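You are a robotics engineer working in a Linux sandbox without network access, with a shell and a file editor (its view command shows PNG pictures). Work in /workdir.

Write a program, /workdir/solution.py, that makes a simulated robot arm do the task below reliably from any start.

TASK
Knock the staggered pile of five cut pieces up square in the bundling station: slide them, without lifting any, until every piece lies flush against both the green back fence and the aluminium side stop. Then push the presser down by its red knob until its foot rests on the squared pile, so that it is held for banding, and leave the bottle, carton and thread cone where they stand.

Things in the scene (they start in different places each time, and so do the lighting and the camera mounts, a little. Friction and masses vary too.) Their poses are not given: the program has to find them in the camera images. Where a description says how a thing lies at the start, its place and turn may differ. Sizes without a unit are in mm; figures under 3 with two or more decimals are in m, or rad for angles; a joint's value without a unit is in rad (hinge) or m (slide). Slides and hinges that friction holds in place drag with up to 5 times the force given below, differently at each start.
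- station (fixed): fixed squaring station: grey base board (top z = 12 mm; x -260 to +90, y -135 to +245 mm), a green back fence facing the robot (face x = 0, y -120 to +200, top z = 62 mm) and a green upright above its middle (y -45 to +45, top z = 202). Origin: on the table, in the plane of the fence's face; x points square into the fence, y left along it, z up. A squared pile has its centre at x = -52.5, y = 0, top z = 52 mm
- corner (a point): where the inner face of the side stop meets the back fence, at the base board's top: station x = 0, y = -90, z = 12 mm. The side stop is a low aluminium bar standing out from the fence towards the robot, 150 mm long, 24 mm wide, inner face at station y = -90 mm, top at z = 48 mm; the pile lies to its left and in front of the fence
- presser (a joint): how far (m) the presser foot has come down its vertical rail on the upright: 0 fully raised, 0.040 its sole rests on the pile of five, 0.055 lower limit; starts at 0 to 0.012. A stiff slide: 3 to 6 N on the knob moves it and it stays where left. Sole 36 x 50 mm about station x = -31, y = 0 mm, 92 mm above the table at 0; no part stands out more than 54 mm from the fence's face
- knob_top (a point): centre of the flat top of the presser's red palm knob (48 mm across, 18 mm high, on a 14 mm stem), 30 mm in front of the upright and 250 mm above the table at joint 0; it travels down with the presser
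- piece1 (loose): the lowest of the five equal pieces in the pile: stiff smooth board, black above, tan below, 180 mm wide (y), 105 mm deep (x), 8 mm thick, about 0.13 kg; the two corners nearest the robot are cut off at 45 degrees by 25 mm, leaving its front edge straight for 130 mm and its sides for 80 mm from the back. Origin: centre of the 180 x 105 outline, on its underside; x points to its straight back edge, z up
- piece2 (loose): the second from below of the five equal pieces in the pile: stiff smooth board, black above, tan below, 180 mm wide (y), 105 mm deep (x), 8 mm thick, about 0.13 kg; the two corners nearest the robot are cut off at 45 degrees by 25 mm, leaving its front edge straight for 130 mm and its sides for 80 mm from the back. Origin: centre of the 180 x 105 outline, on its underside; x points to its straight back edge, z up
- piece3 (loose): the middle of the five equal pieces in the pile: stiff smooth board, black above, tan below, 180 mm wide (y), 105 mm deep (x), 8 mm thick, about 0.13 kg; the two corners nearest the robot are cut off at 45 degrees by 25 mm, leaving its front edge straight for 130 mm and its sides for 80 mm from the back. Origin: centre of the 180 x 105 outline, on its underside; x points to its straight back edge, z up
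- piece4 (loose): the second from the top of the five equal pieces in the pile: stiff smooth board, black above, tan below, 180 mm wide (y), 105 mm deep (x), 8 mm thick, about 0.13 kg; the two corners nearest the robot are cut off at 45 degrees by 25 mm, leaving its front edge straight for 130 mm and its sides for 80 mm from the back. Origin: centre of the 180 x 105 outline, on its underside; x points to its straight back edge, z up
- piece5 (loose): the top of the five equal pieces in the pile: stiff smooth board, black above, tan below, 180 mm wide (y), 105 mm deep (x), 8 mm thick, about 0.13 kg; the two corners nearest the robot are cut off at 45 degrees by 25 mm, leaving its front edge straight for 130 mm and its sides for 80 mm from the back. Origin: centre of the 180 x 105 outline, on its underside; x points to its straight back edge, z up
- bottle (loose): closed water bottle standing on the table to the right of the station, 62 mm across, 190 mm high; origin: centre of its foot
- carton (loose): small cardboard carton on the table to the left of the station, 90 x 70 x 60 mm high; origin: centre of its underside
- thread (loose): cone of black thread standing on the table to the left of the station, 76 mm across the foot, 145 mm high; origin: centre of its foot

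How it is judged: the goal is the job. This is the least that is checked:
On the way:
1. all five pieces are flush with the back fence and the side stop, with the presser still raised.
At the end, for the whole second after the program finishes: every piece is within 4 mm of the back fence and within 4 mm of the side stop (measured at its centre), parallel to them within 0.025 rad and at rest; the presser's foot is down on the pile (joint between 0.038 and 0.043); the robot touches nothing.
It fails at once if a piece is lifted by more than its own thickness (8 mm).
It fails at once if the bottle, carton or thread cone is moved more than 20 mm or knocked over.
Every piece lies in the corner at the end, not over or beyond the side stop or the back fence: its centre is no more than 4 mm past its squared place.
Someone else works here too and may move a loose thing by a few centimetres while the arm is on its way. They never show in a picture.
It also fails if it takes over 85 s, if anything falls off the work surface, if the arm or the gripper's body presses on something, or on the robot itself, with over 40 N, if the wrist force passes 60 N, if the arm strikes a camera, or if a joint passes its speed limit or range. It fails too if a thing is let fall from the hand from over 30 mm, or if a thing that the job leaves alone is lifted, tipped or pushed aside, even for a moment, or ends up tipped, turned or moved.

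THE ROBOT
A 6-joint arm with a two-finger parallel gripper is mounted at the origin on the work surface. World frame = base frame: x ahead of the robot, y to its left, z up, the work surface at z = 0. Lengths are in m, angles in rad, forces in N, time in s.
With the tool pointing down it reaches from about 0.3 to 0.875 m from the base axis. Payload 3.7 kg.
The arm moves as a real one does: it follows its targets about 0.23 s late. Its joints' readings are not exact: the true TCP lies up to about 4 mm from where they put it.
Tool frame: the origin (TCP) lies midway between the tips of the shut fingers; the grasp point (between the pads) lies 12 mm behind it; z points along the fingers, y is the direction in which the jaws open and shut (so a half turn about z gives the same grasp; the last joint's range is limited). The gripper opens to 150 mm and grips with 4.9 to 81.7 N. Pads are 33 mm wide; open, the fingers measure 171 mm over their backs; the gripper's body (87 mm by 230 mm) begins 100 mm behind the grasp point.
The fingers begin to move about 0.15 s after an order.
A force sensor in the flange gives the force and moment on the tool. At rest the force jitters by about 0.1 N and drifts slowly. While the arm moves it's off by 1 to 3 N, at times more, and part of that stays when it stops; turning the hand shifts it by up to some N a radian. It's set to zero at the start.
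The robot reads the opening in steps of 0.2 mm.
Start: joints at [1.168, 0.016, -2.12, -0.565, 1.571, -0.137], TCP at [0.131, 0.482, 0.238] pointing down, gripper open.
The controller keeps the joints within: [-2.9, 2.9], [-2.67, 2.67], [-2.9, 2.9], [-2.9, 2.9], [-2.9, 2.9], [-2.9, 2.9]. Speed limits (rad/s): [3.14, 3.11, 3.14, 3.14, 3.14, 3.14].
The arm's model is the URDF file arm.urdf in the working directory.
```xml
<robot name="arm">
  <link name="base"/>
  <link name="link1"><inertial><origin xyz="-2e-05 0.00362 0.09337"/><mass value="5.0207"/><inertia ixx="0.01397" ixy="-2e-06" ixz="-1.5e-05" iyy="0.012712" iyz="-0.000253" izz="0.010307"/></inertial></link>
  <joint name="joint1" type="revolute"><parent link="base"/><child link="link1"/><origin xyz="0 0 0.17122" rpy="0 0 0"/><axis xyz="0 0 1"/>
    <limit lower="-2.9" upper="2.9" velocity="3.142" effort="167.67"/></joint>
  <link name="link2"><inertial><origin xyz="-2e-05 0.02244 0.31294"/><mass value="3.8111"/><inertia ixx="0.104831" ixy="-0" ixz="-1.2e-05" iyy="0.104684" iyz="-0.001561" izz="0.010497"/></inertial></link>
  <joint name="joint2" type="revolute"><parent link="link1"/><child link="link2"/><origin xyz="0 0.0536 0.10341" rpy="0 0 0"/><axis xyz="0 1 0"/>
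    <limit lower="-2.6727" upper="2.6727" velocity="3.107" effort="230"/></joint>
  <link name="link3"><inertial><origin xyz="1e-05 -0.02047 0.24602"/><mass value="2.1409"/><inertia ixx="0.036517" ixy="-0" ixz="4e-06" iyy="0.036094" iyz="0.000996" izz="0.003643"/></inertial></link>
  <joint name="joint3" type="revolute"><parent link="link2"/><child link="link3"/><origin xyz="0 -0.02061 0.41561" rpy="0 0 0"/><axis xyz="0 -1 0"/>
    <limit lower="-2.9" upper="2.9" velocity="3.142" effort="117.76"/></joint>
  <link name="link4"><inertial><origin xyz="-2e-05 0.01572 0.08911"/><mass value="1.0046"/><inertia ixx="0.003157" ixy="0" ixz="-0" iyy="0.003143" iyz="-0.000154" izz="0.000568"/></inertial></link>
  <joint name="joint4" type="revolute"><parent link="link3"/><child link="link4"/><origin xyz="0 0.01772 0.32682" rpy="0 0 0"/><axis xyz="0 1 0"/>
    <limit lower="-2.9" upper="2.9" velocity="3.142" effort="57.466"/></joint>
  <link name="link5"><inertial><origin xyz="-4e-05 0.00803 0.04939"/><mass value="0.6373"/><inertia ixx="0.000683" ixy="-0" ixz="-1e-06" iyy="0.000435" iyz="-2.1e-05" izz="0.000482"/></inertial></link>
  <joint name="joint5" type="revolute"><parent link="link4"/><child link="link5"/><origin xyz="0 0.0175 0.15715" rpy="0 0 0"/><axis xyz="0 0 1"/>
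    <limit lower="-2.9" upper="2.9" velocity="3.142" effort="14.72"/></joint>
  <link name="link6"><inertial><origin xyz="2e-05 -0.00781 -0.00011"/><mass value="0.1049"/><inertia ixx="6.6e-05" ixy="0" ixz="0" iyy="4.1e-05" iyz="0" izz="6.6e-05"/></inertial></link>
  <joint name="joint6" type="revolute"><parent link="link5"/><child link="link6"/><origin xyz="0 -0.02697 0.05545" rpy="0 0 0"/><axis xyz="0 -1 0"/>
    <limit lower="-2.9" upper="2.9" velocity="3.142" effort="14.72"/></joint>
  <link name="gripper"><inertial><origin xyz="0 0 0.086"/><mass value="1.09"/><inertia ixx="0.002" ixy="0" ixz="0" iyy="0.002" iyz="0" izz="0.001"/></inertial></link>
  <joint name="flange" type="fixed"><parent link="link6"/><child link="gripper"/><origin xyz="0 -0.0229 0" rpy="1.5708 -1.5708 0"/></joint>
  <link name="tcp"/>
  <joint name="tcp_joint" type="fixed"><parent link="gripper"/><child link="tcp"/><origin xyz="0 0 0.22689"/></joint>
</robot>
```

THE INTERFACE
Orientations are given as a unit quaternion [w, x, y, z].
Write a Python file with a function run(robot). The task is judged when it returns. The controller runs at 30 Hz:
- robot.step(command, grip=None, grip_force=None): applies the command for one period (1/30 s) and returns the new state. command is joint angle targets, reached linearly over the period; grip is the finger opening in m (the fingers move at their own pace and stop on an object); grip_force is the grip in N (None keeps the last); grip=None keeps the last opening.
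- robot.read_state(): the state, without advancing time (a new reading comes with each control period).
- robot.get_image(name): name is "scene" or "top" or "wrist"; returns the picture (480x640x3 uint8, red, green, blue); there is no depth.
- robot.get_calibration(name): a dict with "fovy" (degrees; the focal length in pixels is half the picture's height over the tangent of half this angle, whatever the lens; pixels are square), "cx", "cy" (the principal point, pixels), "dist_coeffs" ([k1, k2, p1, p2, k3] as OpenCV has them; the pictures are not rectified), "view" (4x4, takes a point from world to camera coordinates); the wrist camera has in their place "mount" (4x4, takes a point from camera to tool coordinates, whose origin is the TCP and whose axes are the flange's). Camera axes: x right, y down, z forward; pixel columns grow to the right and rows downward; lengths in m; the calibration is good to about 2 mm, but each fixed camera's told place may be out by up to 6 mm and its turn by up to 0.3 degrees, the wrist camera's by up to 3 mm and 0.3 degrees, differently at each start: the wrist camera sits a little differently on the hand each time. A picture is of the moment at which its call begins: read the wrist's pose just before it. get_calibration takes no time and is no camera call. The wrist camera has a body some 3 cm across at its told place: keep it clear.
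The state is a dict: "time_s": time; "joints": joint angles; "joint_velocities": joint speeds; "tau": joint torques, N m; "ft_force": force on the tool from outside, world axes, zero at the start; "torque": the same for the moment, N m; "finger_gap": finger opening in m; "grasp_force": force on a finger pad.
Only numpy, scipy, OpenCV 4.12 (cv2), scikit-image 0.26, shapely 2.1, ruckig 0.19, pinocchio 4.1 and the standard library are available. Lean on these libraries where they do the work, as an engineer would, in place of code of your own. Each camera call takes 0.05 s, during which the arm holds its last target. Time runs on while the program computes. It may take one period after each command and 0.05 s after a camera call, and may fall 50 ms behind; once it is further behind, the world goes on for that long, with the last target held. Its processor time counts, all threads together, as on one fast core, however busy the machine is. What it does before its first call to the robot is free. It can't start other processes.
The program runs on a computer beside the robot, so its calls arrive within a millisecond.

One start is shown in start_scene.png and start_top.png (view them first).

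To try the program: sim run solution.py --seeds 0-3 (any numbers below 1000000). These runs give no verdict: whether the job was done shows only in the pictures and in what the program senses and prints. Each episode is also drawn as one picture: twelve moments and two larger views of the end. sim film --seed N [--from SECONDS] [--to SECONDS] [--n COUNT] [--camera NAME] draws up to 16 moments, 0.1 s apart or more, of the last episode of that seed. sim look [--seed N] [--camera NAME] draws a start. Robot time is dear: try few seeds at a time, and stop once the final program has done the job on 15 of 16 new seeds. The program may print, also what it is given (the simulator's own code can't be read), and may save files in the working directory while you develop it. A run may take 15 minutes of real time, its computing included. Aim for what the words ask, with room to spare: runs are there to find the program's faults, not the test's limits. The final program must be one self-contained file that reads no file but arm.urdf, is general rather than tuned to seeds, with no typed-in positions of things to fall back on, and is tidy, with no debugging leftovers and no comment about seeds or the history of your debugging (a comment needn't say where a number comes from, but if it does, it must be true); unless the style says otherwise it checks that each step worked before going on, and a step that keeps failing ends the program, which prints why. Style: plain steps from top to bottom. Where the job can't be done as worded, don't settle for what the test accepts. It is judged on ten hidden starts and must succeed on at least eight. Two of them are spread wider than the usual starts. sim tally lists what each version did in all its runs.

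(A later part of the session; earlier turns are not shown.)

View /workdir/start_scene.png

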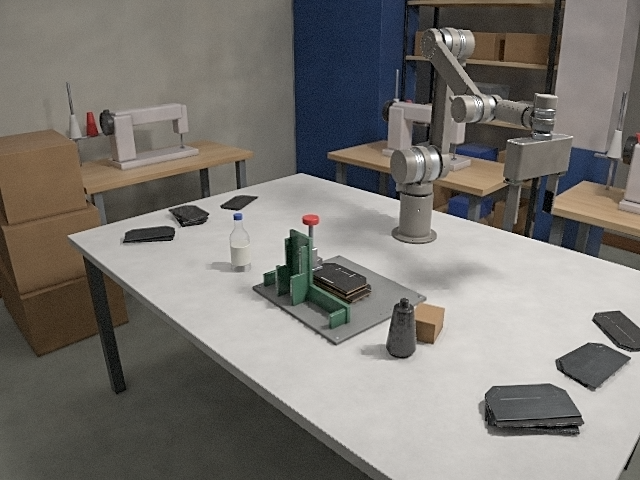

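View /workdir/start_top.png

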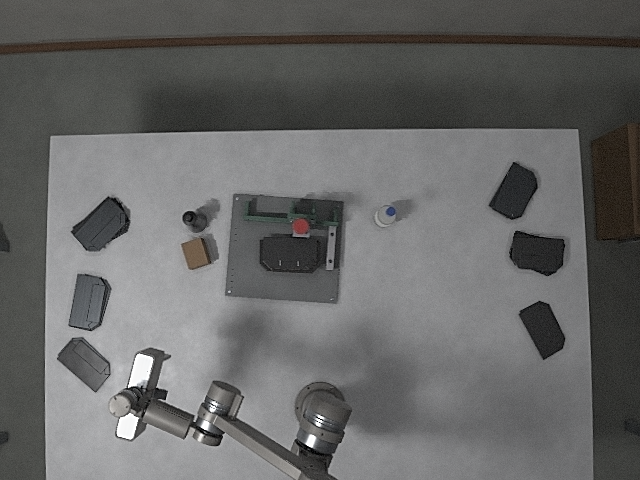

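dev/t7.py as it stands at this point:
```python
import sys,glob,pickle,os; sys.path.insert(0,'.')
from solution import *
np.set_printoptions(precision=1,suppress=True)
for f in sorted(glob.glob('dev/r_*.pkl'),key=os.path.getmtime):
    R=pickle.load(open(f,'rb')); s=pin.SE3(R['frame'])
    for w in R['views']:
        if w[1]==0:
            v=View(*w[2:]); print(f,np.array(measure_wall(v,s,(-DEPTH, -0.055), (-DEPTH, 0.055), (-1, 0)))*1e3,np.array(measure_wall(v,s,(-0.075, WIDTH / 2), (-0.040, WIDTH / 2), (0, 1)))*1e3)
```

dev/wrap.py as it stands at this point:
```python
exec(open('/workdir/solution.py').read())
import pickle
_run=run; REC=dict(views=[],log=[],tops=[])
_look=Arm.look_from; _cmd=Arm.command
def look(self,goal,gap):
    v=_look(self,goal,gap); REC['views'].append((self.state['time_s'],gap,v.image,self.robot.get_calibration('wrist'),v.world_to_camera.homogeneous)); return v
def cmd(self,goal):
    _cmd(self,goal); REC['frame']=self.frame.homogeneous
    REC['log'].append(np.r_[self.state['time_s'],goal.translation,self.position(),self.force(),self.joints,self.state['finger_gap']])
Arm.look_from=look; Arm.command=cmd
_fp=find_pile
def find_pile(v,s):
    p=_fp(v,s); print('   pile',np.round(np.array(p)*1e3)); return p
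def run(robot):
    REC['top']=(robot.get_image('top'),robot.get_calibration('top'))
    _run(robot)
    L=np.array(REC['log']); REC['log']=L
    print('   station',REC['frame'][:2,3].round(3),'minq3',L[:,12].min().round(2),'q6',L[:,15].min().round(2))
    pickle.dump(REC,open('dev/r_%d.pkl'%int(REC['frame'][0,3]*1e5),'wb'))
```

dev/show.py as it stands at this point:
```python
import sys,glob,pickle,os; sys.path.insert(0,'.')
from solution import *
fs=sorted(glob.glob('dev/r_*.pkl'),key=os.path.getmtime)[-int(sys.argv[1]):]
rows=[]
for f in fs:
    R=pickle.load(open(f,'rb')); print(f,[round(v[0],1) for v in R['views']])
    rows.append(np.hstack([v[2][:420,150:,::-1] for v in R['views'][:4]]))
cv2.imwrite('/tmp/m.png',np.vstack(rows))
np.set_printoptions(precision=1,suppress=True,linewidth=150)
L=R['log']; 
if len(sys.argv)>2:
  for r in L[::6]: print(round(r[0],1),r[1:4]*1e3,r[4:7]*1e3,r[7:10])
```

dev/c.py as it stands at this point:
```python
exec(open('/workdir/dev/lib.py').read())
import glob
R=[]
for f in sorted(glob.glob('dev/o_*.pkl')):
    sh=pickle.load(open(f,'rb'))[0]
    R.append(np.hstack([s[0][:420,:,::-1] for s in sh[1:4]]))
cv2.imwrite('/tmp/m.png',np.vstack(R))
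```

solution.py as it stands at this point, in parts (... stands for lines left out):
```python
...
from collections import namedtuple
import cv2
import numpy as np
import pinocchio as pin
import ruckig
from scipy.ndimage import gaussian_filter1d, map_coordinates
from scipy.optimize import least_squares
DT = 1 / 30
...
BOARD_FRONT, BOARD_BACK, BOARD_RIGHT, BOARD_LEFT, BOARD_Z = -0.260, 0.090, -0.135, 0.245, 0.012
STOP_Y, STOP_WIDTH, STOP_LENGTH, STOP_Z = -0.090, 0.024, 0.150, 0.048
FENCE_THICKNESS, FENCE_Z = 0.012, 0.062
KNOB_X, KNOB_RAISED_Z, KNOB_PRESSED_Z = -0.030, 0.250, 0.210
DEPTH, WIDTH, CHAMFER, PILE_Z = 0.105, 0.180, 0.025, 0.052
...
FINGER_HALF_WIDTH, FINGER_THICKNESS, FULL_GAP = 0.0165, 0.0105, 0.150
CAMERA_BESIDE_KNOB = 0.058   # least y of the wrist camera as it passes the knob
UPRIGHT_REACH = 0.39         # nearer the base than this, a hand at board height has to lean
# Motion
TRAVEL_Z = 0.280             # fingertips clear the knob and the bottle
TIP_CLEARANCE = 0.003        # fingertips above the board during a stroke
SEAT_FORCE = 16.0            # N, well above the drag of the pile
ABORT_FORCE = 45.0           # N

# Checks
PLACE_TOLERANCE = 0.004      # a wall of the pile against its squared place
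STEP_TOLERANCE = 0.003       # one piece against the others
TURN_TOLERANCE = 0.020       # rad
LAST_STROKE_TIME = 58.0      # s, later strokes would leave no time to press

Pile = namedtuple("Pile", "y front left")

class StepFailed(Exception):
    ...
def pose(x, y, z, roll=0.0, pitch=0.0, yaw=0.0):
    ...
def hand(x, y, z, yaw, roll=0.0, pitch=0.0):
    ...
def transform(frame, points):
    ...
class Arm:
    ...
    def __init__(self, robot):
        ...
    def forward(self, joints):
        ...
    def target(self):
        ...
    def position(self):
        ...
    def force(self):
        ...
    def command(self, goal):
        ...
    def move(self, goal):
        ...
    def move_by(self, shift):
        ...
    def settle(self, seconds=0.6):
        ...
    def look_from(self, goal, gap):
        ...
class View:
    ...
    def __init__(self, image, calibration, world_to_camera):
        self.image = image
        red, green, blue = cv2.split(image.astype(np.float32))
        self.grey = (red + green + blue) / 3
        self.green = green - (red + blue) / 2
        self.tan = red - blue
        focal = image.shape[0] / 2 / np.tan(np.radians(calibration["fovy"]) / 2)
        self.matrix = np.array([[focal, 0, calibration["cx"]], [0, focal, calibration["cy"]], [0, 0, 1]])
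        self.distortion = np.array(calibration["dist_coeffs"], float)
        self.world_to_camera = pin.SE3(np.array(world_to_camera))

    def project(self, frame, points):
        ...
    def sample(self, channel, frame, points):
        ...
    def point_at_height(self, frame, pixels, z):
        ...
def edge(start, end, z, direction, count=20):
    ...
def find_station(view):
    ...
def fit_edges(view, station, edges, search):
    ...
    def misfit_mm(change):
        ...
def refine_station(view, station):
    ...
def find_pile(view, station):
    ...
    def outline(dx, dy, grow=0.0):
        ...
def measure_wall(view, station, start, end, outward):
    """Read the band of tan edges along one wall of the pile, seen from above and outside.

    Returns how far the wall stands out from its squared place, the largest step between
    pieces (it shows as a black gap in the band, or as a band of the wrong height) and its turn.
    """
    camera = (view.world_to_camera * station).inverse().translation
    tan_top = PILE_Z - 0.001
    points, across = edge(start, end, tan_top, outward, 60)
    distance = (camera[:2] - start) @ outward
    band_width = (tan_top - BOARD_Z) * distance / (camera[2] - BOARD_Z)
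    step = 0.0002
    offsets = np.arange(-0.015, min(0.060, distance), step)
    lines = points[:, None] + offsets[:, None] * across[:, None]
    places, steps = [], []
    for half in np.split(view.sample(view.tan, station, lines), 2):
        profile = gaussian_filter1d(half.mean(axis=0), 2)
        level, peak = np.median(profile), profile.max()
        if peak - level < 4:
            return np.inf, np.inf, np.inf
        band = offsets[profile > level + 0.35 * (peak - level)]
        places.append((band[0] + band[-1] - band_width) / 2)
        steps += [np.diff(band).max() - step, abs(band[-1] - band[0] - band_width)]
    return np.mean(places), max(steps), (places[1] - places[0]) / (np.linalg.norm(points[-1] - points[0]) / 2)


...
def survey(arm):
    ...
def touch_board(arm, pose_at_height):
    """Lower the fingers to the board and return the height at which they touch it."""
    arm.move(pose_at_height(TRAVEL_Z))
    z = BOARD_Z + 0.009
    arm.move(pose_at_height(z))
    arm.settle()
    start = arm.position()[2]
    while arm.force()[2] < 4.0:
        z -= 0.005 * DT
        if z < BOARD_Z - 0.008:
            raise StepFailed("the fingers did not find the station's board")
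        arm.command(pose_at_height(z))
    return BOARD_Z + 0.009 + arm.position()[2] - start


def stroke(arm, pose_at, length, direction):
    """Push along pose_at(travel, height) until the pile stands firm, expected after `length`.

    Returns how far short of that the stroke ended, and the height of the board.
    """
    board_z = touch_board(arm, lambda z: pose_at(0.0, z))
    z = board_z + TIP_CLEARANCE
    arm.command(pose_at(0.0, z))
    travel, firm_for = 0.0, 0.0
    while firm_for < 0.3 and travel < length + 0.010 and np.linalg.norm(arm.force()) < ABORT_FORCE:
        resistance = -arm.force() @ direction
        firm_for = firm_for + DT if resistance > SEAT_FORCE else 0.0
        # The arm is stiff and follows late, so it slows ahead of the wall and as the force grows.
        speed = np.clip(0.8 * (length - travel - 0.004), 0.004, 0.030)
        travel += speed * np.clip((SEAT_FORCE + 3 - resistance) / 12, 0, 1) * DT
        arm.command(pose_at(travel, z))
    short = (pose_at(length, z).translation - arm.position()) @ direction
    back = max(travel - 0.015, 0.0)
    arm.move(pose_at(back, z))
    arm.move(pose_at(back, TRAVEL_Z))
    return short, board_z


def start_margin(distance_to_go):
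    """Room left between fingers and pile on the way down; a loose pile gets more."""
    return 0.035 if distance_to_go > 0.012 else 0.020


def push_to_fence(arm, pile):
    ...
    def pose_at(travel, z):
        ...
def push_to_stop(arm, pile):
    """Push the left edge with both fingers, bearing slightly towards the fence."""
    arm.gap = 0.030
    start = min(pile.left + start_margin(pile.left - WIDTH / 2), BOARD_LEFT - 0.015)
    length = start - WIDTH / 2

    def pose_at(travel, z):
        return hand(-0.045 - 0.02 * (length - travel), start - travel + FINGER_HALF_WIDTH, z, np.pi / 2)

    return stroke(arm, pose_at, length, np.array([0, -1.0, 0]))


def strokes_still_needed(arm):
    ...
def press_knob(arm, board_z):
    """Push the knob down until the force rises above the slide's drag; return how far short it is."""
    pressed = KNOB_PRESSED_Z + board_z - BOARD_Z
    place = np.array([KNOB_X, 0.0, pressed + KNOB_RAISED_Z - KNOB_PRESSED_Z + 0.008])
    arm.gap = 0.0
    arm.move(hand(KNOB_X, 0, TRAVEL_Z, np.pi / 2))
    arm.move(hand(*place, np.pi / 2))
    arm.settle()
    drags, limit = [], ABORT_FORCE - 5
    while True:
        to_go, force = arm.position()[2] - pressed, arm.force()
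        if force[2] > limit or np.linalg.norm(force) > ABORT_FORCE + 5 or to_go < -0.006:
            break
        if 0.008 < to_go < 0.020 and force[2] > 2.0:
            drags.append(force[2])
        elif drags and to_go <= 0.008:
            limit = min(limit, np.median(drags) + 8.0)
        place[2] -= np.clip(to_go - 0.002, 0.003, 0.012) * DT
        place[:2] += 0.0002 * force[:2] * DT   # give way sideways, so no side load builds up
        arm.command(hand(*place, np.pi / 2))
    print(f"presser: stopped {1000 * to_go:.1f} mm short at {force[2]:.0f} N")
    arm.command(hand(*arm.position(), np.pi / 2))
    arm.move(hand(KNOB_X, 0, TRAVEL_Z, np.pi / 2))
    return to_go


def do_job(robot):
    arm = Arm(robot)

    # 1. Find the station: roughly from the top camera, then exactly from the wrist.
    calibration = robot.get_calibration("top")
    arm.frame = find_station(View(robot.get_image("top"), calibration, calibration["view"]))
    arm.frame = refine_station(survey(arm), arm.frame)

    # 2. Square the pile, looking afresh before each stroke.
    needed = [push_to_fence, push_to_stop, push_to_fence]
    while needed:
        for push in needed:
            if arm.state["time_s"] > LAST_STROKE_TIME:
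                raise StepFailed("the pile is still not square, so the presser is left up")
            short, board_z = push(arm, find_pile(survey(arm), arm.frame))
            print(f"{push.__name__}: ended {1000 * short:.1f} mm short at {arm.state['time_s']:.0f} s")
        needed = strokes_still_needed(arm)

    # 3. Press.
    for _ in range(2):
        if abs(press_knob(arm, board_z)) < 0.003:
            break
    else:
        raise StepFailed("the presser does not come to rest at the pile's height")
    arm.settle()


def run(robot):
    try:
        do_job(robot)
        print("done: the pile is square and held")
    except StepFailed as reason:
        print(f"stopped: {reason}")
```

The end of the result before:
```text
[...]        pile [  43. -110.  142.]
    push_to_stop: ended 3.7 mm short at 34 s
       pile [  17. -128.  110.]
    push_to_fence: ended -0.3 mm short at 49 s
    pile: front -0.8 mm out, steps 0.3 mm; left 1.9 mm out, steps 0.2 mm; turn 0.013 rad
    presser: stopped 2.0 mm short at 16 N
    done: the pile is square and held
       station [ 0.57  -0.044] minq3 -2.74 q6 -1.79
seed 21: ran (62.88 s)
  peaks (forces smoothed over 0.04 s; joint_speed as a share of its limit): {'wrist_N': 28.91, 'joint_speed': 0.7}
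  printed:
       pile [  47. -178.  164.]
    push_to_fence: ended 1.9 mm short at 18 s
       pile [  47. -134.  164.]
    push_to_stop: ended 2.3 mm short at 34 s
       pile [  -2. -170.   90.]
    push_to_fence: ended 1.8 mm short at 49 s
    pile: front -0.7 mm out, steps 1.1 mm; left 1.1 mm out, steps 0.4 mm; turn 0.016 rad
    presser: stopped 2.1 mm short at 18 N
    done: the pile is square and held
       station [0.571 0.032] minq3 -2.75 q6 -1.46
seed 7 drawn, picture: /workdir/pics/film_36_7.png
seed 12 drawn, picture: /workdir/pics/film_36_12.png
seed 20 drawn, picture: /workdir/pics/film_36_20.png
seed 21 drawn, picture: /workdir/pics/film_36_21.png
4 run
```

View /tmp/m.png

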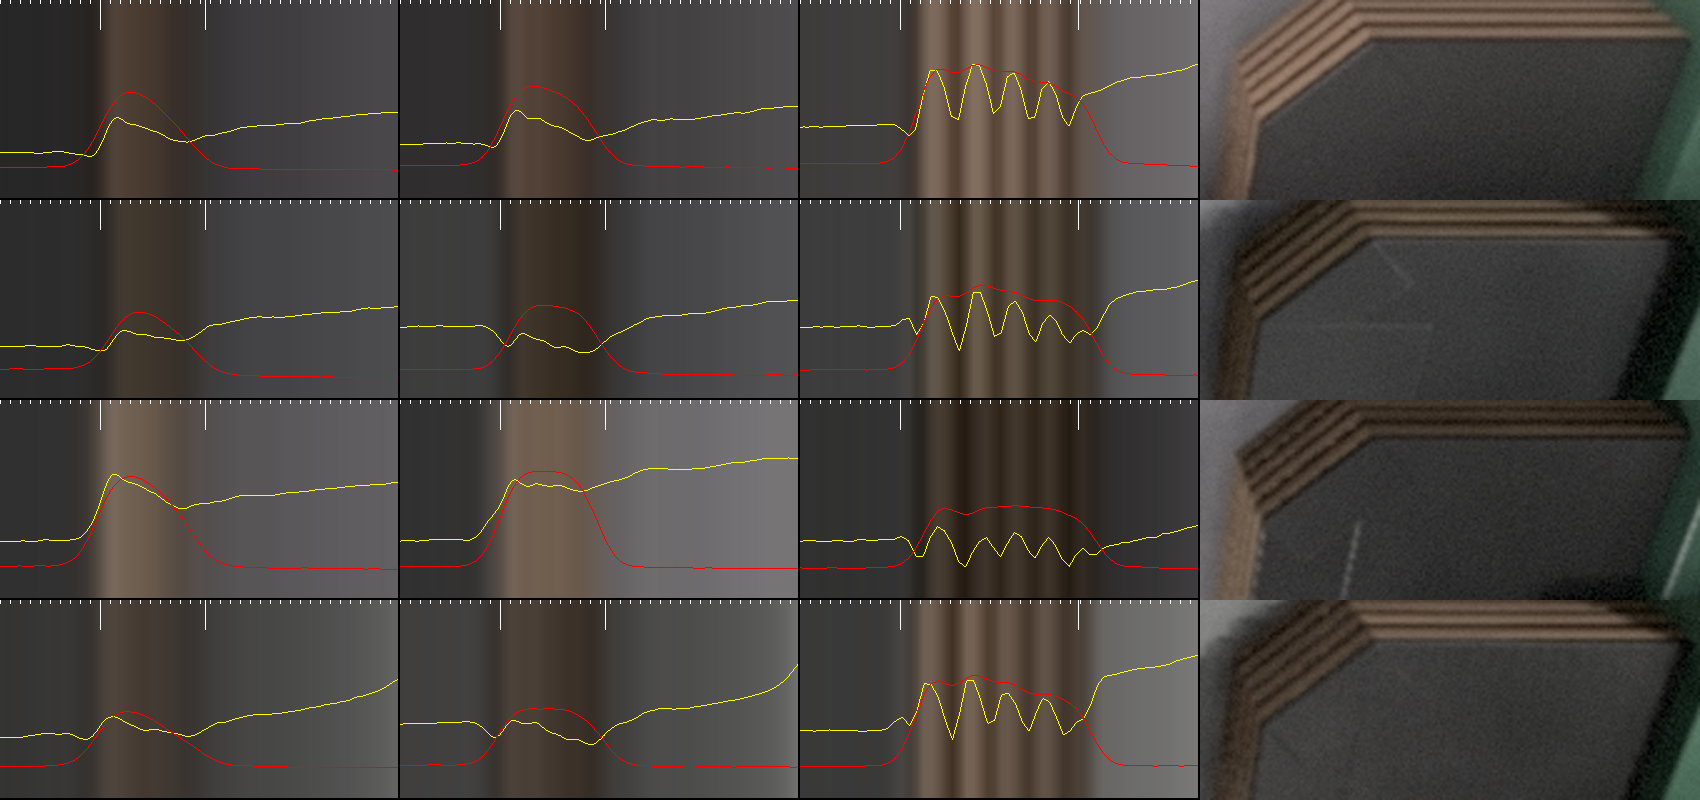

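```bash
cd /workdir; sim film --seed 12 --from 4 --to 9.3 --n 12 --camera wrist; sim film --seed 12 --from 0 --to 9.3 --n 12 --camera scene
```

View /workdir/pics/film_36_12.png

```text
picture: /workdir/pics/part_0_12.png
picture: /workdir/pics/part_1_12.png
```

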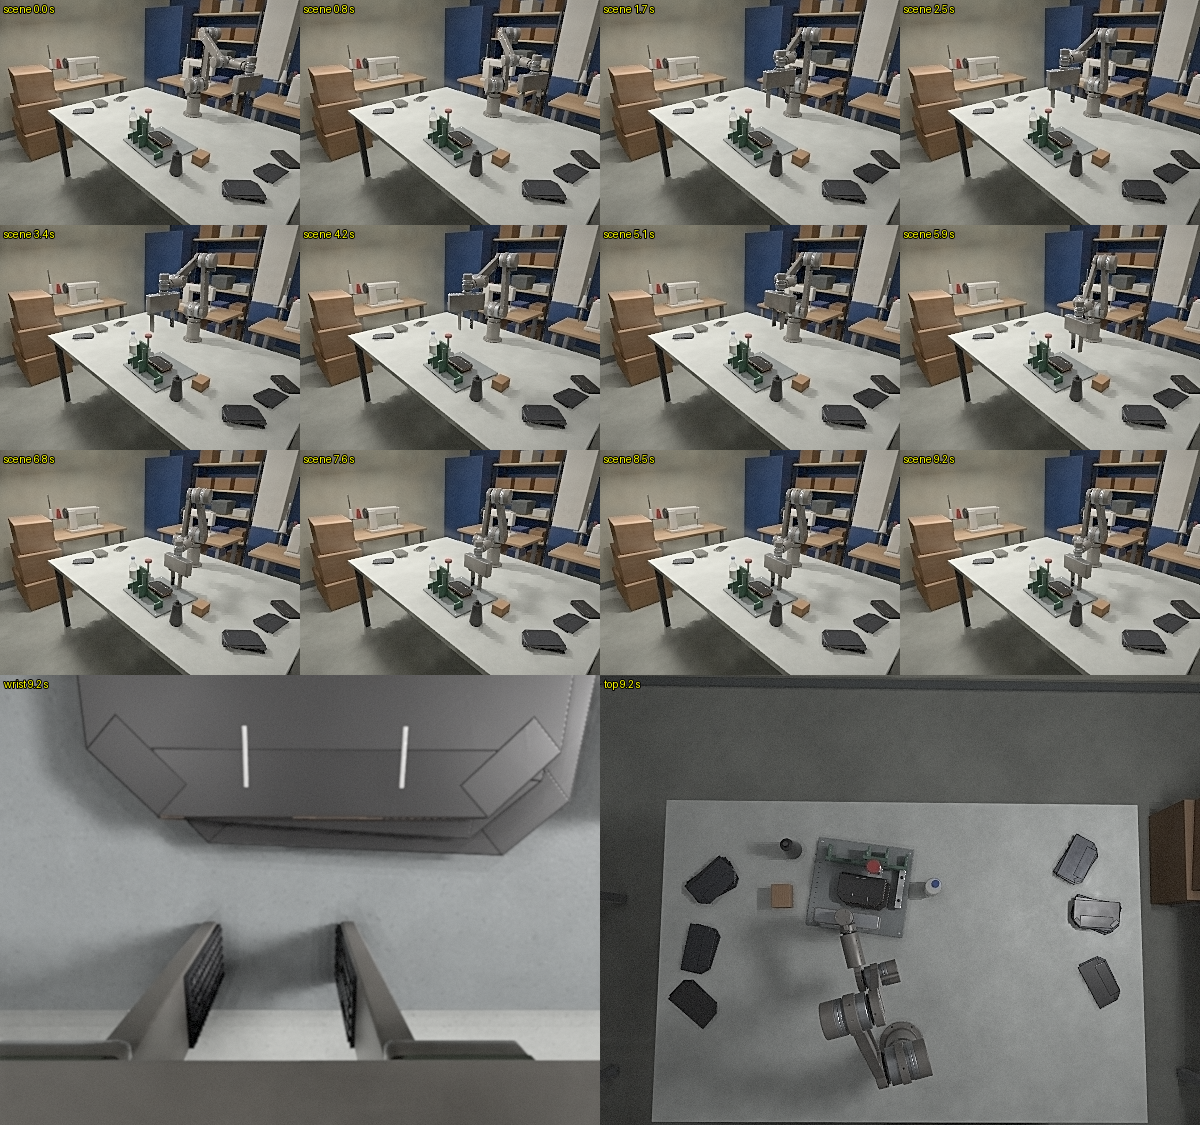

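```bash
cd /workdir; python3 - <<'E'
s=open('solution.py').read()
a=s.index('    z = BOARD_Z + 0.009\n'); b=s.index('def stroke(')
s=s[:a]+'''    z = BOARD_Z + 0.009
    arm.move(pose_at_height(z))
    arm.settle(0.5)
    while arm.force()[2] < 4.0:
        z -= 0.006 * DT
        if z < BOARD_Z - 0.008:
            raise StepFailed("the fingers did not find the station's board")
        arm.command(pose_at_height(z))
    return z + arm.position()[2] - arm.target().translation[2]


'''+s[b:]
s=s.replace("""    arm.command(pose_at(0.0, z))
""","""    arm.command(pose_at(0.0, z))
    arm.settle(0.5)   # tips that move forward while on the board would wedge
""")
s=s.replace("np.clip(0.8 * (length - travel - 0.004), 0.004, 0.030)","np.clip(1.1 * (length - travel - 0.004), 0.005, 0.040)")
s=s.replace("np.clip(to_go - 0.002, 0.003, 0.012)","np.clip(to_go - 0.002, 0.003, 0.016)")
s=s.replace("abs(press_knob(arm, board_z)) < 0.003","abs(press_knob(arm, board_z)) < PLACE_TOLERANCE")
s=s.replace("PLACE_TOLERANCE = 0.004      # a wall of the pile against its squared place","PLACE_TOLERANCE = 0.004      # a wall of the pile, or the pressed knob, against its proper place")
s=s.replace("places, steps = [], []","places, steps, tops = [], [], []").replace("""        steps += [""","""        tops.append(band[0])
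        steps += [""").replace("(places[1] - places[0]) /","(tops[1] - tops[0]) /").replace("    step = 0.0002\n","    step = 0.0001\n").replace("half.mean(axis=0), 2)","half.mean(axis=0), 4)")
s=s.replace("or as a band of the wrong height) and its turn.","or as a band of the wrong height) and the\n    top piece's turn.")
open('solution.py','w').write(s)
w=open('dev/wrap.py').read()
w=w[:w.index('def run(robot)')]+'''def run(robot):
    REC['top']=(robot.get_image('top'),robot.get_calibration('top'))
    v=View(*REC['top'],REC['top'][1]['view']); find_pile(v,find_station(v))
    try:
        _run(robot)
        REC['end']=robot.get_image('top')
    finally:
        L=np.array(REC['log']); REC['log']=L
        print('   station',REC['frame'][:2,3].round(3),'minq3',L[:,12].min().round(2),'q6',L[:,15].min().round(2))
        pickle.dump(REC,open('dev/r_%d.pkl'%int(REC['frame'][0,3]*1e5),'wb'))
'''
open('dev/wrap.py','w').write(w)
E
python3 dev/t7.py;  sim run dev/wrap.py --seeds 12,22,23,24
```

```text
dev/r_57122.pkl [-1.4  0.5 14.5] [ 2.   0.6 -5.7]
dev/r_61585.pkl [-0.9  0.7  3.6] [1.4 0.8 0. ]
dev/r_58123.pkl [-0.2  0.4  7.3] [ 1.6  0.3 -5.7]
dev/r_57001.pkl [-0.8  0.4  7.3] [1.9 0.4 0. ]
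dev/r_57085.pkl [-0.8  1.2  7.3] [ 1.1  0.5 -5.7]
seed 12: ran (59.63 s)
  peaks (forces smoothed over 0.04 s; joint_speed as a share of its limit): {'wrist_N': 33.32, 'joint_speed': 0.54}
  printed:
       pile [  25. -174.  136.]
       pile [  54. -172.  172.]
    push_to_fence: ended 0.0 mm short at 17 s
       pile [  63. -110.  176.]
    push_to_stop: ended 2.9 mm short at 32 s
       pile [  30. -146.  132.]
    push_to_fence: ended -0.2 mm short at 46 s
    pile: front -0.6 mm out, steps 0.6 mm; left 1.7 mm out, steps 0.2 mm; turn 0.004 rad
    presser: stopped 0.8 mm short at 19 N
    done: the pile is square and held
       station [0.686 0.102] minq3 -2.35 q6 -1.38
seed 22: ran (57.5 s)
  peaks (forces smoothed over 0.04 s; joint_speed as a share of its limit): {'wrist_N': 32.94, 'joint_speed': 0.52}
  printed:
       pile [  49. -184.  158.]
       pile [  47. -176.  156.]
    push_to_fence: ended 1.0 mm short at 16 s
       pile [  41. -134.  156.]
    push_to_stop: ended 2.6 mm short at 31 s
       pile [  -2. -134.   88.]
    push_to_fence: ended 0.9 mm short at 44 s
    pile: front -1.2 mm out, steps 1.5 mm; left -0.0 mm out, steps 1.1 mm; turn 0.009 rad
    presser: stopped 0.9 mm short at 19 N
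    done: the pile is square and held
       station [ 0.698 -0.07 ] minq3 -2.5 q6 -1.84
seed 23: ran (58.13 s)
  peaks (forces smoothed over 0.04 s; joint_speed as a share of its limit): {'wrist_N': 32.22, 'joint_speed': 0.55}
  printed:
       pile [  65. -184.  162.]
       pile [  69. -178.  166.]
    push_to_fence: ended 2.1 mm short at 16 s
       pile [  73. -166.  168.]
    push_to_stop: ended 5.3 mm short at 31 s
       pile [  18. -172.  106.]
    push_to_fence: ended 1.7 mm short at 44 s
    pile: front -0.4 mm out, steps 0.5 mm; left 1.6 mm out, steps 0.5 mm; turn 0.011 rad
    presser: stopped 1.0 mm short at 19 N
    done: the pile is square and held
       station [0.677 0.078] minq3 -2.41 q6 -1.39
seed 24: ran (58.27 s)
  peaks (forces smoothed over 0.04 s; joint_speed as a share of its limit): {'wrist_N': 30.97, 'joint_speed': 0.64}
  printed:
       pile [  44. -168.  154.]
       pile [  42. -166.  152.]
    push_to_fence: ended -2.7 mm short at 17 s
       pile [  39. -110.  148.]
    push_to_stop: ended -1.6 mm short at 32 s
       pile [  -2. -114.   86.]
    push_to_fence: ended -2.7 mm short at 45 s
    pile: front -1.0 mm out, steps 1.8 mm; left -0.2 mm out, steps 0.8 mm; turn 0.004 rad
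    presser: stopped 0.8 mm short at 18 N
    done: the pile is square and held
       station [ 0.624 -0.127] minq3 -2.67 q6 -1.9
seed 12 drawn, picture: /workdir/pics/film_40_12.png
seed 22 drawn, picture: /workdir/pics/film_40_22.png
seed 23 drawn, picture: /workdir/pics/film_40_23.png
seed 24 drawn, picture: /workdir/pics/film_40_24.png
4 run
```

```bash
cd /workdir; sim film --seed 12 --from 0.2 --to 3.2 --n 16 --camera top; python3 dev/show.py 4 >/dev/null; cat > dev/t8.py <<'E'
import sys,glob,pickle,os; sys.path.insert(0,'.')
from solution import *
rows=[]
for f in sorted(glob.glob('dev/r_*.pkl'),key=os.path.getmtime)[-int(sys.argv[1]):]:
    R=pickle.load(open(f,'rb')); s=pin.SE3(R['frame']); v=View(*R['top'],R['top'][1]['view']); u=v.project(s,np.array([-.08,.07,0])).astype(int)
    c=lambda i:cv2.resize(i[u[1]-75:u[1]+75,u[0]-140:u[0]+140,::-1],None,fx=1.4,fy=1.4,interpolation=cv2.INTER_CUBIC)
    w=lambda k:cv2.resize(R['views'][k][2][20:370,150:550,::-1],(240,210))
    n=len(R['views'])
    rows.append(np.hstack([c(R['top'][0]),c(R.get('end',R['top'][0])),w(min(1,n-1)),w(min(2,n-1)),w(min(3,n-1)),cv2.resize(R['views'][-1][2][130:410,320:640,::-1],(240,210))]))
cv2.imwrite('/tmp/m.png',np.vstack(rows))
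E
python3 dev/t8.py 4
```

View /tmp/m.png

View /workdir/pics/part_2_12.png

```text
picture: /workdir/pics/part_2_12.png
```

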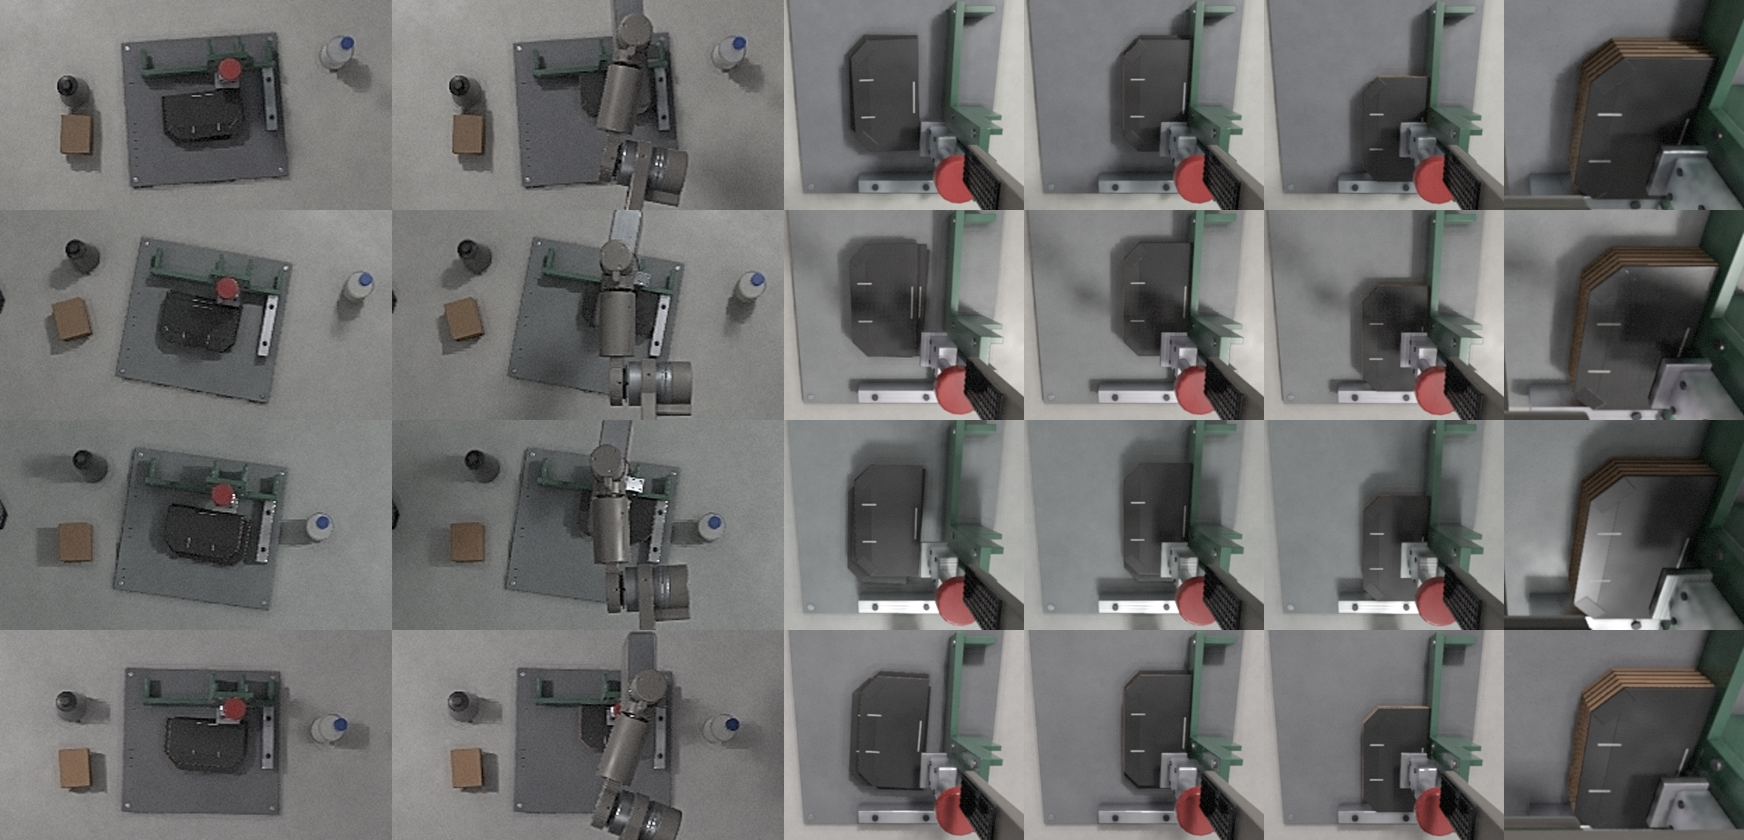

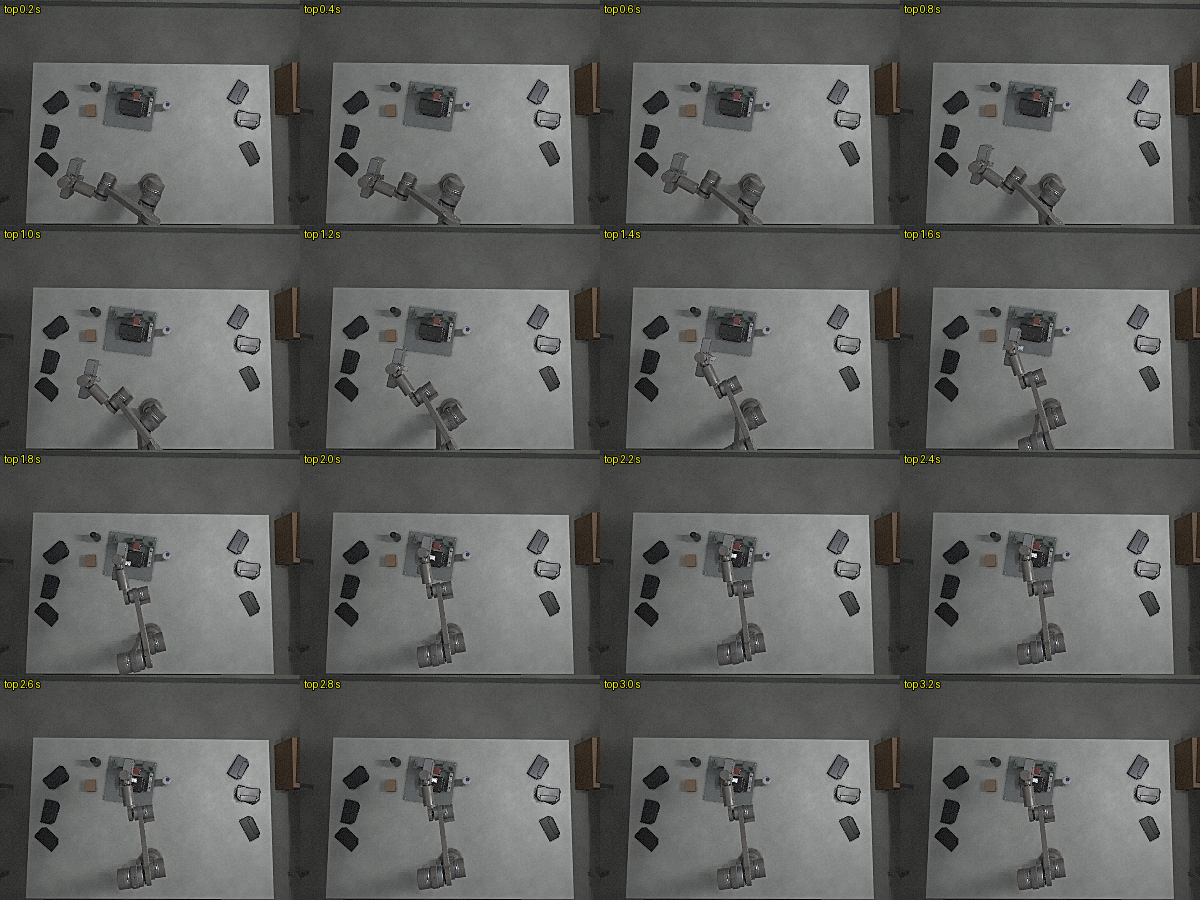

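```bash
cd /workdir; python3 - <<'E'
s=open('solution.py').read()
s=s.replace("self.tan = red - blue\n","self.tan = red - blue - 0.1 * self.grey   # a tinted grey stays below zero\n")
s=s.replace("level, peak = np.median(profile), profile.max()","level, peak = np.median(profile), profile.max()")
s=s.replace("return 0.035 if distance_to_go > 0.012 else 0.020","return 0.045 if distance_to_go > 0.012 else 0.020")
s=s.replace("BOARD_LEFT - 0.015)","BOARD_LEFT - 0.025)")
s=s.replace("travel < length + 0.010","travel < length + 0.014")
a=s.index('    while needed:'); b=s.index('    # 3. Press')
s=s[:a]+'''    while needed:
        if arm.state["time_s"] > LAST_STROKE_TIME:
            raise StepFailed("the pile is still not square, so the presser is left up")
        short, board_z = needed[0](arm, find_pile(survey(arm), arm.frame))
        print(f"{needed[0].__name__}: ended {1000 * short:.1f} mm short")
        if abs(short) < STROKE_TOLERANCE:
            needed = needed[1:] or strokes_still_needed(arm)

'''+s[b:]
s=s.replace("# Checks\n","# Checks\nSTROKE_TOLERANCE = 0.009     # a stroke that ends further from its expected place is repeated\n")
open('solution.py','w').write(s)
E
python3 dev/t7.py; python3 dev/t5.py 4
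cat > dev/t9.py <<'E'
import sys,glob,pickle,os; sys.path.insert(0,'.')
import solution as S_; from solution import *
o=cv2.filter2D; C=[]
def f(*a,**k):
    r=o(*a,**k); C.append(r); return r
cv2.filter2D=f
for fn in sorted(glob.glob('dev/r_*.pkl')):
    R=pickle.load(open(fn,'rb')); s=pin.SE3(R['frame']); C.clear()
    for w in R['views']:
        if w[1]>0: find_pile(View(*w[2:]),s)
    print(fn,[round(float(c.max()),2) for c in C])
class Fake:
    def __init__(s): s.q=np.array([1.168, 0.016, -2.12, -0.565, 1.571, -0.137]); s.Q=[]; s.a=None; s.g=.15
    def read_state(s):
        f=np.zeros(3)
        if s.a and s.a.forward(s.q).translation[2]<.0125+.0165*abs(s.a.forward(s.q).rotation[2,0]): f[2]=10
        return dict(joints=s.q,ft_force=f,finger_gap=s.g,time_s=len(s.Q)/30)
    def step(s,q,grip,grip_force): s.q=q; s.g=grip; s.Q.append(q); return s.read_state()
for X in (.48,.52,.56,.77):
  out=[]
  for Y in (-.2,0,.22):
    for yaw in (-.38,0,.38):
        r=Fake(); a=Arm(r); r.a=a; a.frame=pose(X,Y,0,yaw=yaw); H=hand(-0.116, 0.035, TRAVEL_Z, np.pi / 2)
        try:
            a.move(H); push_to_fence(a,Pile(.04,-.2,.16)); a.move(H); push_to_stop(a,Pile(.04,-.105,.19)); a.move(H)
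            a.move(hand(-0.195, 0.085, TRAVEL_Z, np.pi / 2)); a.move(hand(-0.195, 0.085, 0.130, np.pi / 2, roll=-0.30)); a.move(hand(-0.195, 0.085, TRAVEL_Z, np.pi / 2)); a.move(hand(-.03,0,.28,np.pi/2))
            Q=np.array(r.Q); out.append('%.2f/%.1f'%(Q[:,2].min(),np.abs(np.diff(Q,axis=0)).max()*30))
        except StepFailed as e: out.append('FAIL@%.0f'%(len(r.Q)/30))
  print(X,out)
E
python3 dev/t9.py
```

View /tmp/m.png

```text
dev/r_57122.pkl [-1.9  1.8 20. ] [  1.9   0.9 -11.4]
dev/r_61585.pkl [-0.9  0.8  7.3] [1.1 1.3 0. ]
dev/r_58123.pkl [-0.3  0.6 14.5] [ 1.6  1.1 28.6]
dev/r_57001.pkl [-1.   1.2  7.3] [1.8 0.7 0. ]
dev/r_57085.pkl [-0.8  1.9 10.9] [0.9 1.1 5.7]
dev/r_69844.pkl [-1.2  2.1 10.9] [-0.1  1.5 11.4]
dev/r_67697.pkl [-0.3  0.4 14.5] [  1.7   1.  -22.9]
dev/r_68575.pkl [ 0.1  2.  -5.5] [ 1.6  0.5 -5.7]
dev/r_62410.pkl [-1.   3.   1.8] [-0.4  1.3  0. ]
dev/r_57001.pkl [0.3, 0.31, 0.27, 0.23]
dev/r_57085.pkl [0.31, 0.31, 0.32, 0.36]
dev/r_57122.pkl [0.38, 0.37, 0.38]
dev/r_58123.pkl [0.26, 0.26, 0.29, 0.36]
dev/r_61585.pkl [0.24, 0.25, 0.3]
dev/r_62410.pkl [0.29, 0.29, 0.36, 0.34]
dev/r_67697.pkl [0.36, 0.36, 0.44, 0.38]
dev/r_68575.pkl [0.27, 0.28, 0.34, 0.21]
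dev/r_69844.pkl [0.3, 0.3, 0.3, 0.34]
Traceback (most recent call last):
  File "/workdir/dev/t9.py", line 25, in <module>
    a.move(H); push_to_fence(a,Pile(.04,-.2,.16)); a.move(H); push_to_stop(a,Pile(.04,-.105,.19)); a.move(H)
               ~~~~~~~~~~~~~^^^^^^^^^^^^^^^^^^^^^
  File "/workdir/solution.py", line 360, in push_to_fence
    least_middle = CAMERA_BESIDE_KNOB + arm.robot.get_calibration("wrist")["mount"][1][3]
                                        ^^^^^^^^^^^^^^^^^^^^^^^^^
AttributeError: 'Fake' object has no attribute 'get_calibration'
```

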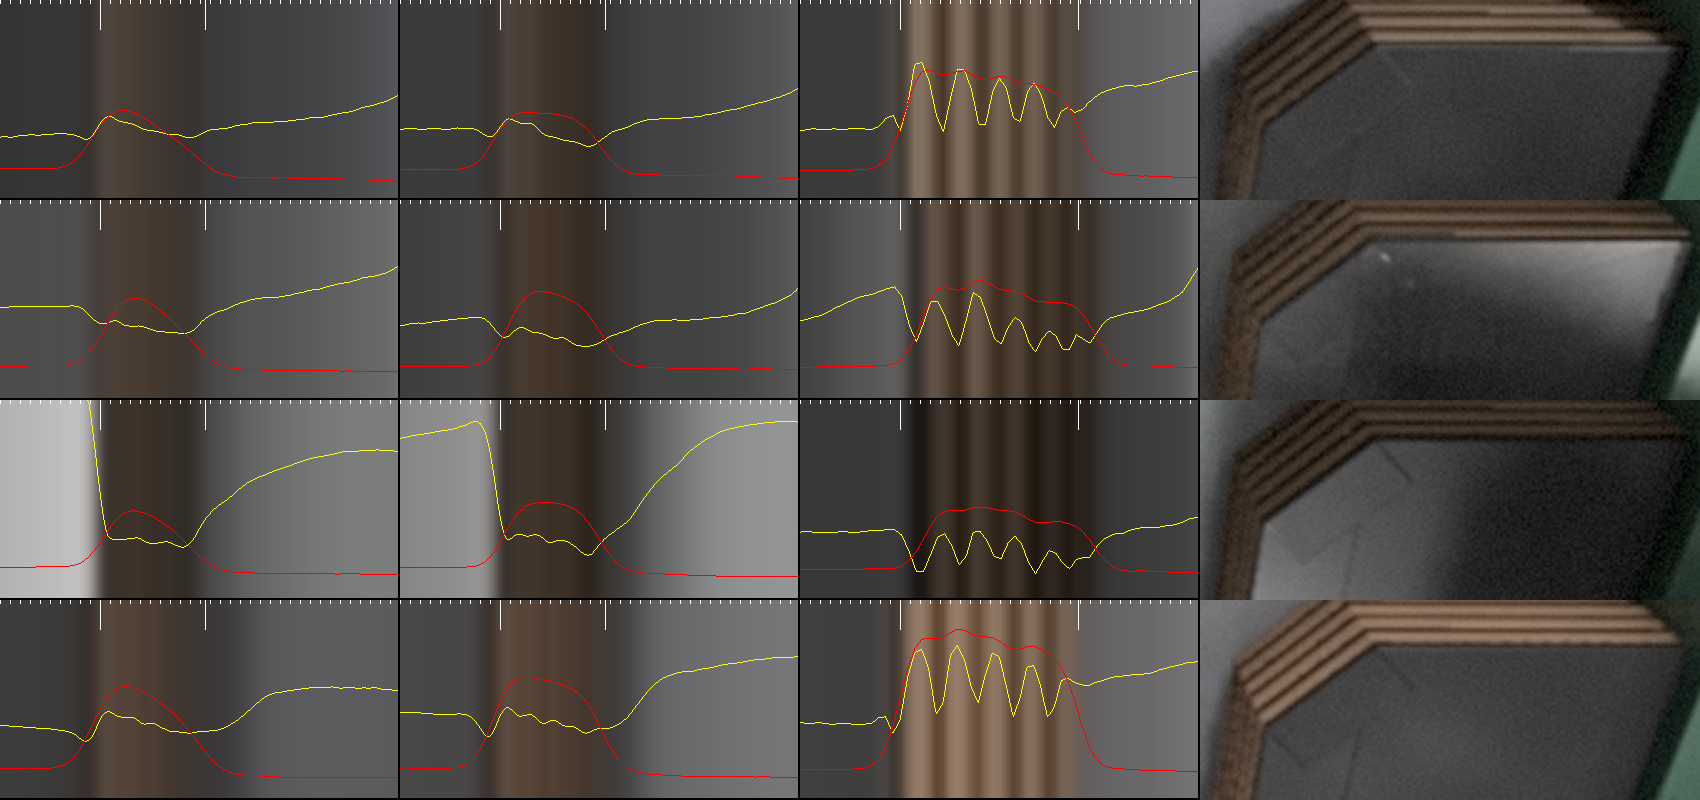

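```bash
cd /workdir; python3 - <<'E'
s=open('solution.py').read()
s=s.replace("self.tan = red - blue - 0.1 * self.grey   # a tinted grey stays below zero\n","self.tan = red - blue\n")
a=s.index("        level, peak = np.median"); b=s.index("        places.append")
s=s[:a]+'''        # The top piece on one side of the band and the board on the other have their own tints.
        profile -= np.interp(offsets, [0, band_width], [np.median(profile[offsets < 0]),
                                                        np.median(profile[offsets > band_width])])
        if profile.max() < 4:
            return np.inf, np.inf, np.inf
        band = offsets[profile > 0.42 * profile.max()]
'''+s[b:]
s=s.replace("tops.append(band[0])","tops.append(offsets[np.argmax(np.gradient(gaussian_filter1d(profile, 8)))])")
s=s.replace("np.arange(-0.015, min(0.060, distance), step)","np.arange(-0.015, 0.045, step)")
open('solution.py','w').write(s)
E
python3 dev/t7.py; sed -i 's/    def step(s,q,grip/    def get_calibration(s,n): return dict(mount=np.full((4,4),.011))\n    def step(s,q,grip/' dev/t9.py; python3 dev/t9.py | tail -4
python3 - <<'E'
import sys,glob,pickle; sys.path.insert(0,'.')
from solution import *
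np.set_printoptions(precision=1,suppress=True)
def V(sh): return View(sh[0],sh[1],np.linalg.inv(sh[2]@sh[1]['mount']))
for f in sorted(glob.glob('dev/o_*.pkl')):
    sh,S=pickle.load(open(f,'rb')); s=refine_station(V(sh[0]),pin.SE3(S))
    for k in (1,2,3): print(k,np.array(measure_wall(V(sh[k]),s,(-DEPTH, -0.04), (-DEPTH, 0.055), (-1, 0)))*1e3,np.array(measure_wall(V(sh[k]),s,(-0.075, WIDTH / 2), (-0.040, WIDTH / 2), (0, 1)))*1e3)
E
```

```text
dev/r_57122.pkl [-1.4  0.7 10.9] [ 2.   0.1 -5.7]
dev/r_61585.pkl [-0.9  1.5  1.8] [1.4 0.2 0. ]
dev/r_58123.pkl [-0.   1.5  0. ] [ 1.7  0.6 -5.7]
dev/r_57001.pkl [-0.8  0.8  5.5] [1.9 0.2 5.7]
dev/r_57085.pkl [-0.8  0.7  5.5] [ 1.   0.3 -5.7]
dev/r_69844.pkl [-0.9  0.9  1.8] [0.2 0.5 0. ]
dev/r_67697.pkl [-0.3  1.4  5.5] [  1.6   0.6 -22.9]
dev/r_68575.pkl [-0.3  1.4  1.8] [1.8 0.7 0. ]
dev/r_62410.pkl [-0.8  1.1  0. ] [-0.2  0.3 -5.7]
0.48 ['-2.74/2.4', 'FAIL@36', 'FAIL@4', '-2.82/2.6', '-2.79/2.5', 'FAIL@5', '-2.51/1.9', '-2.78/2.6', '-2.74/2.2']
0.52 ['-2.74/2.3', '-2.82/2.6', 'FAIL@5', '-2.79/2.6', '-2.74/2.4', 'FAIL@36', '-2.44/1.9', '-2.74/2.5', '-2.74/2.3']
0.56 ['-2.74/2.4', '-2.76/2.4', 'FAIL@36', '-2.75/2.5', '-2.74/2.3', '-2.82/2.7', '-2.36/1.9', '-2.66/2.2', '-2.74/2.4']
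0.77 ['-2.27/1.7', '-2.32/1.6', '-2.31/2.1', '-2.18/1.8', '-2.35/1.7', '-2.39/1.7', 'FAIL@19', '-2.13/1.7', '-2.29/1.6']
1 [inf inf inf] [33.1 13.   5.7]
2 [-1.7  5.2  6.3] [31.3 12.8 -5.7]
3 [ 0.7  4.1 -2.1] [1.1 0.3 0. ]
1 [inf inf inf] [inf inf inf]
2 [-0.9  1.2  6.3] [inf inf inf]
3 [0.4 0.7 0. ] [  0.8   0.2 -11.4]
```

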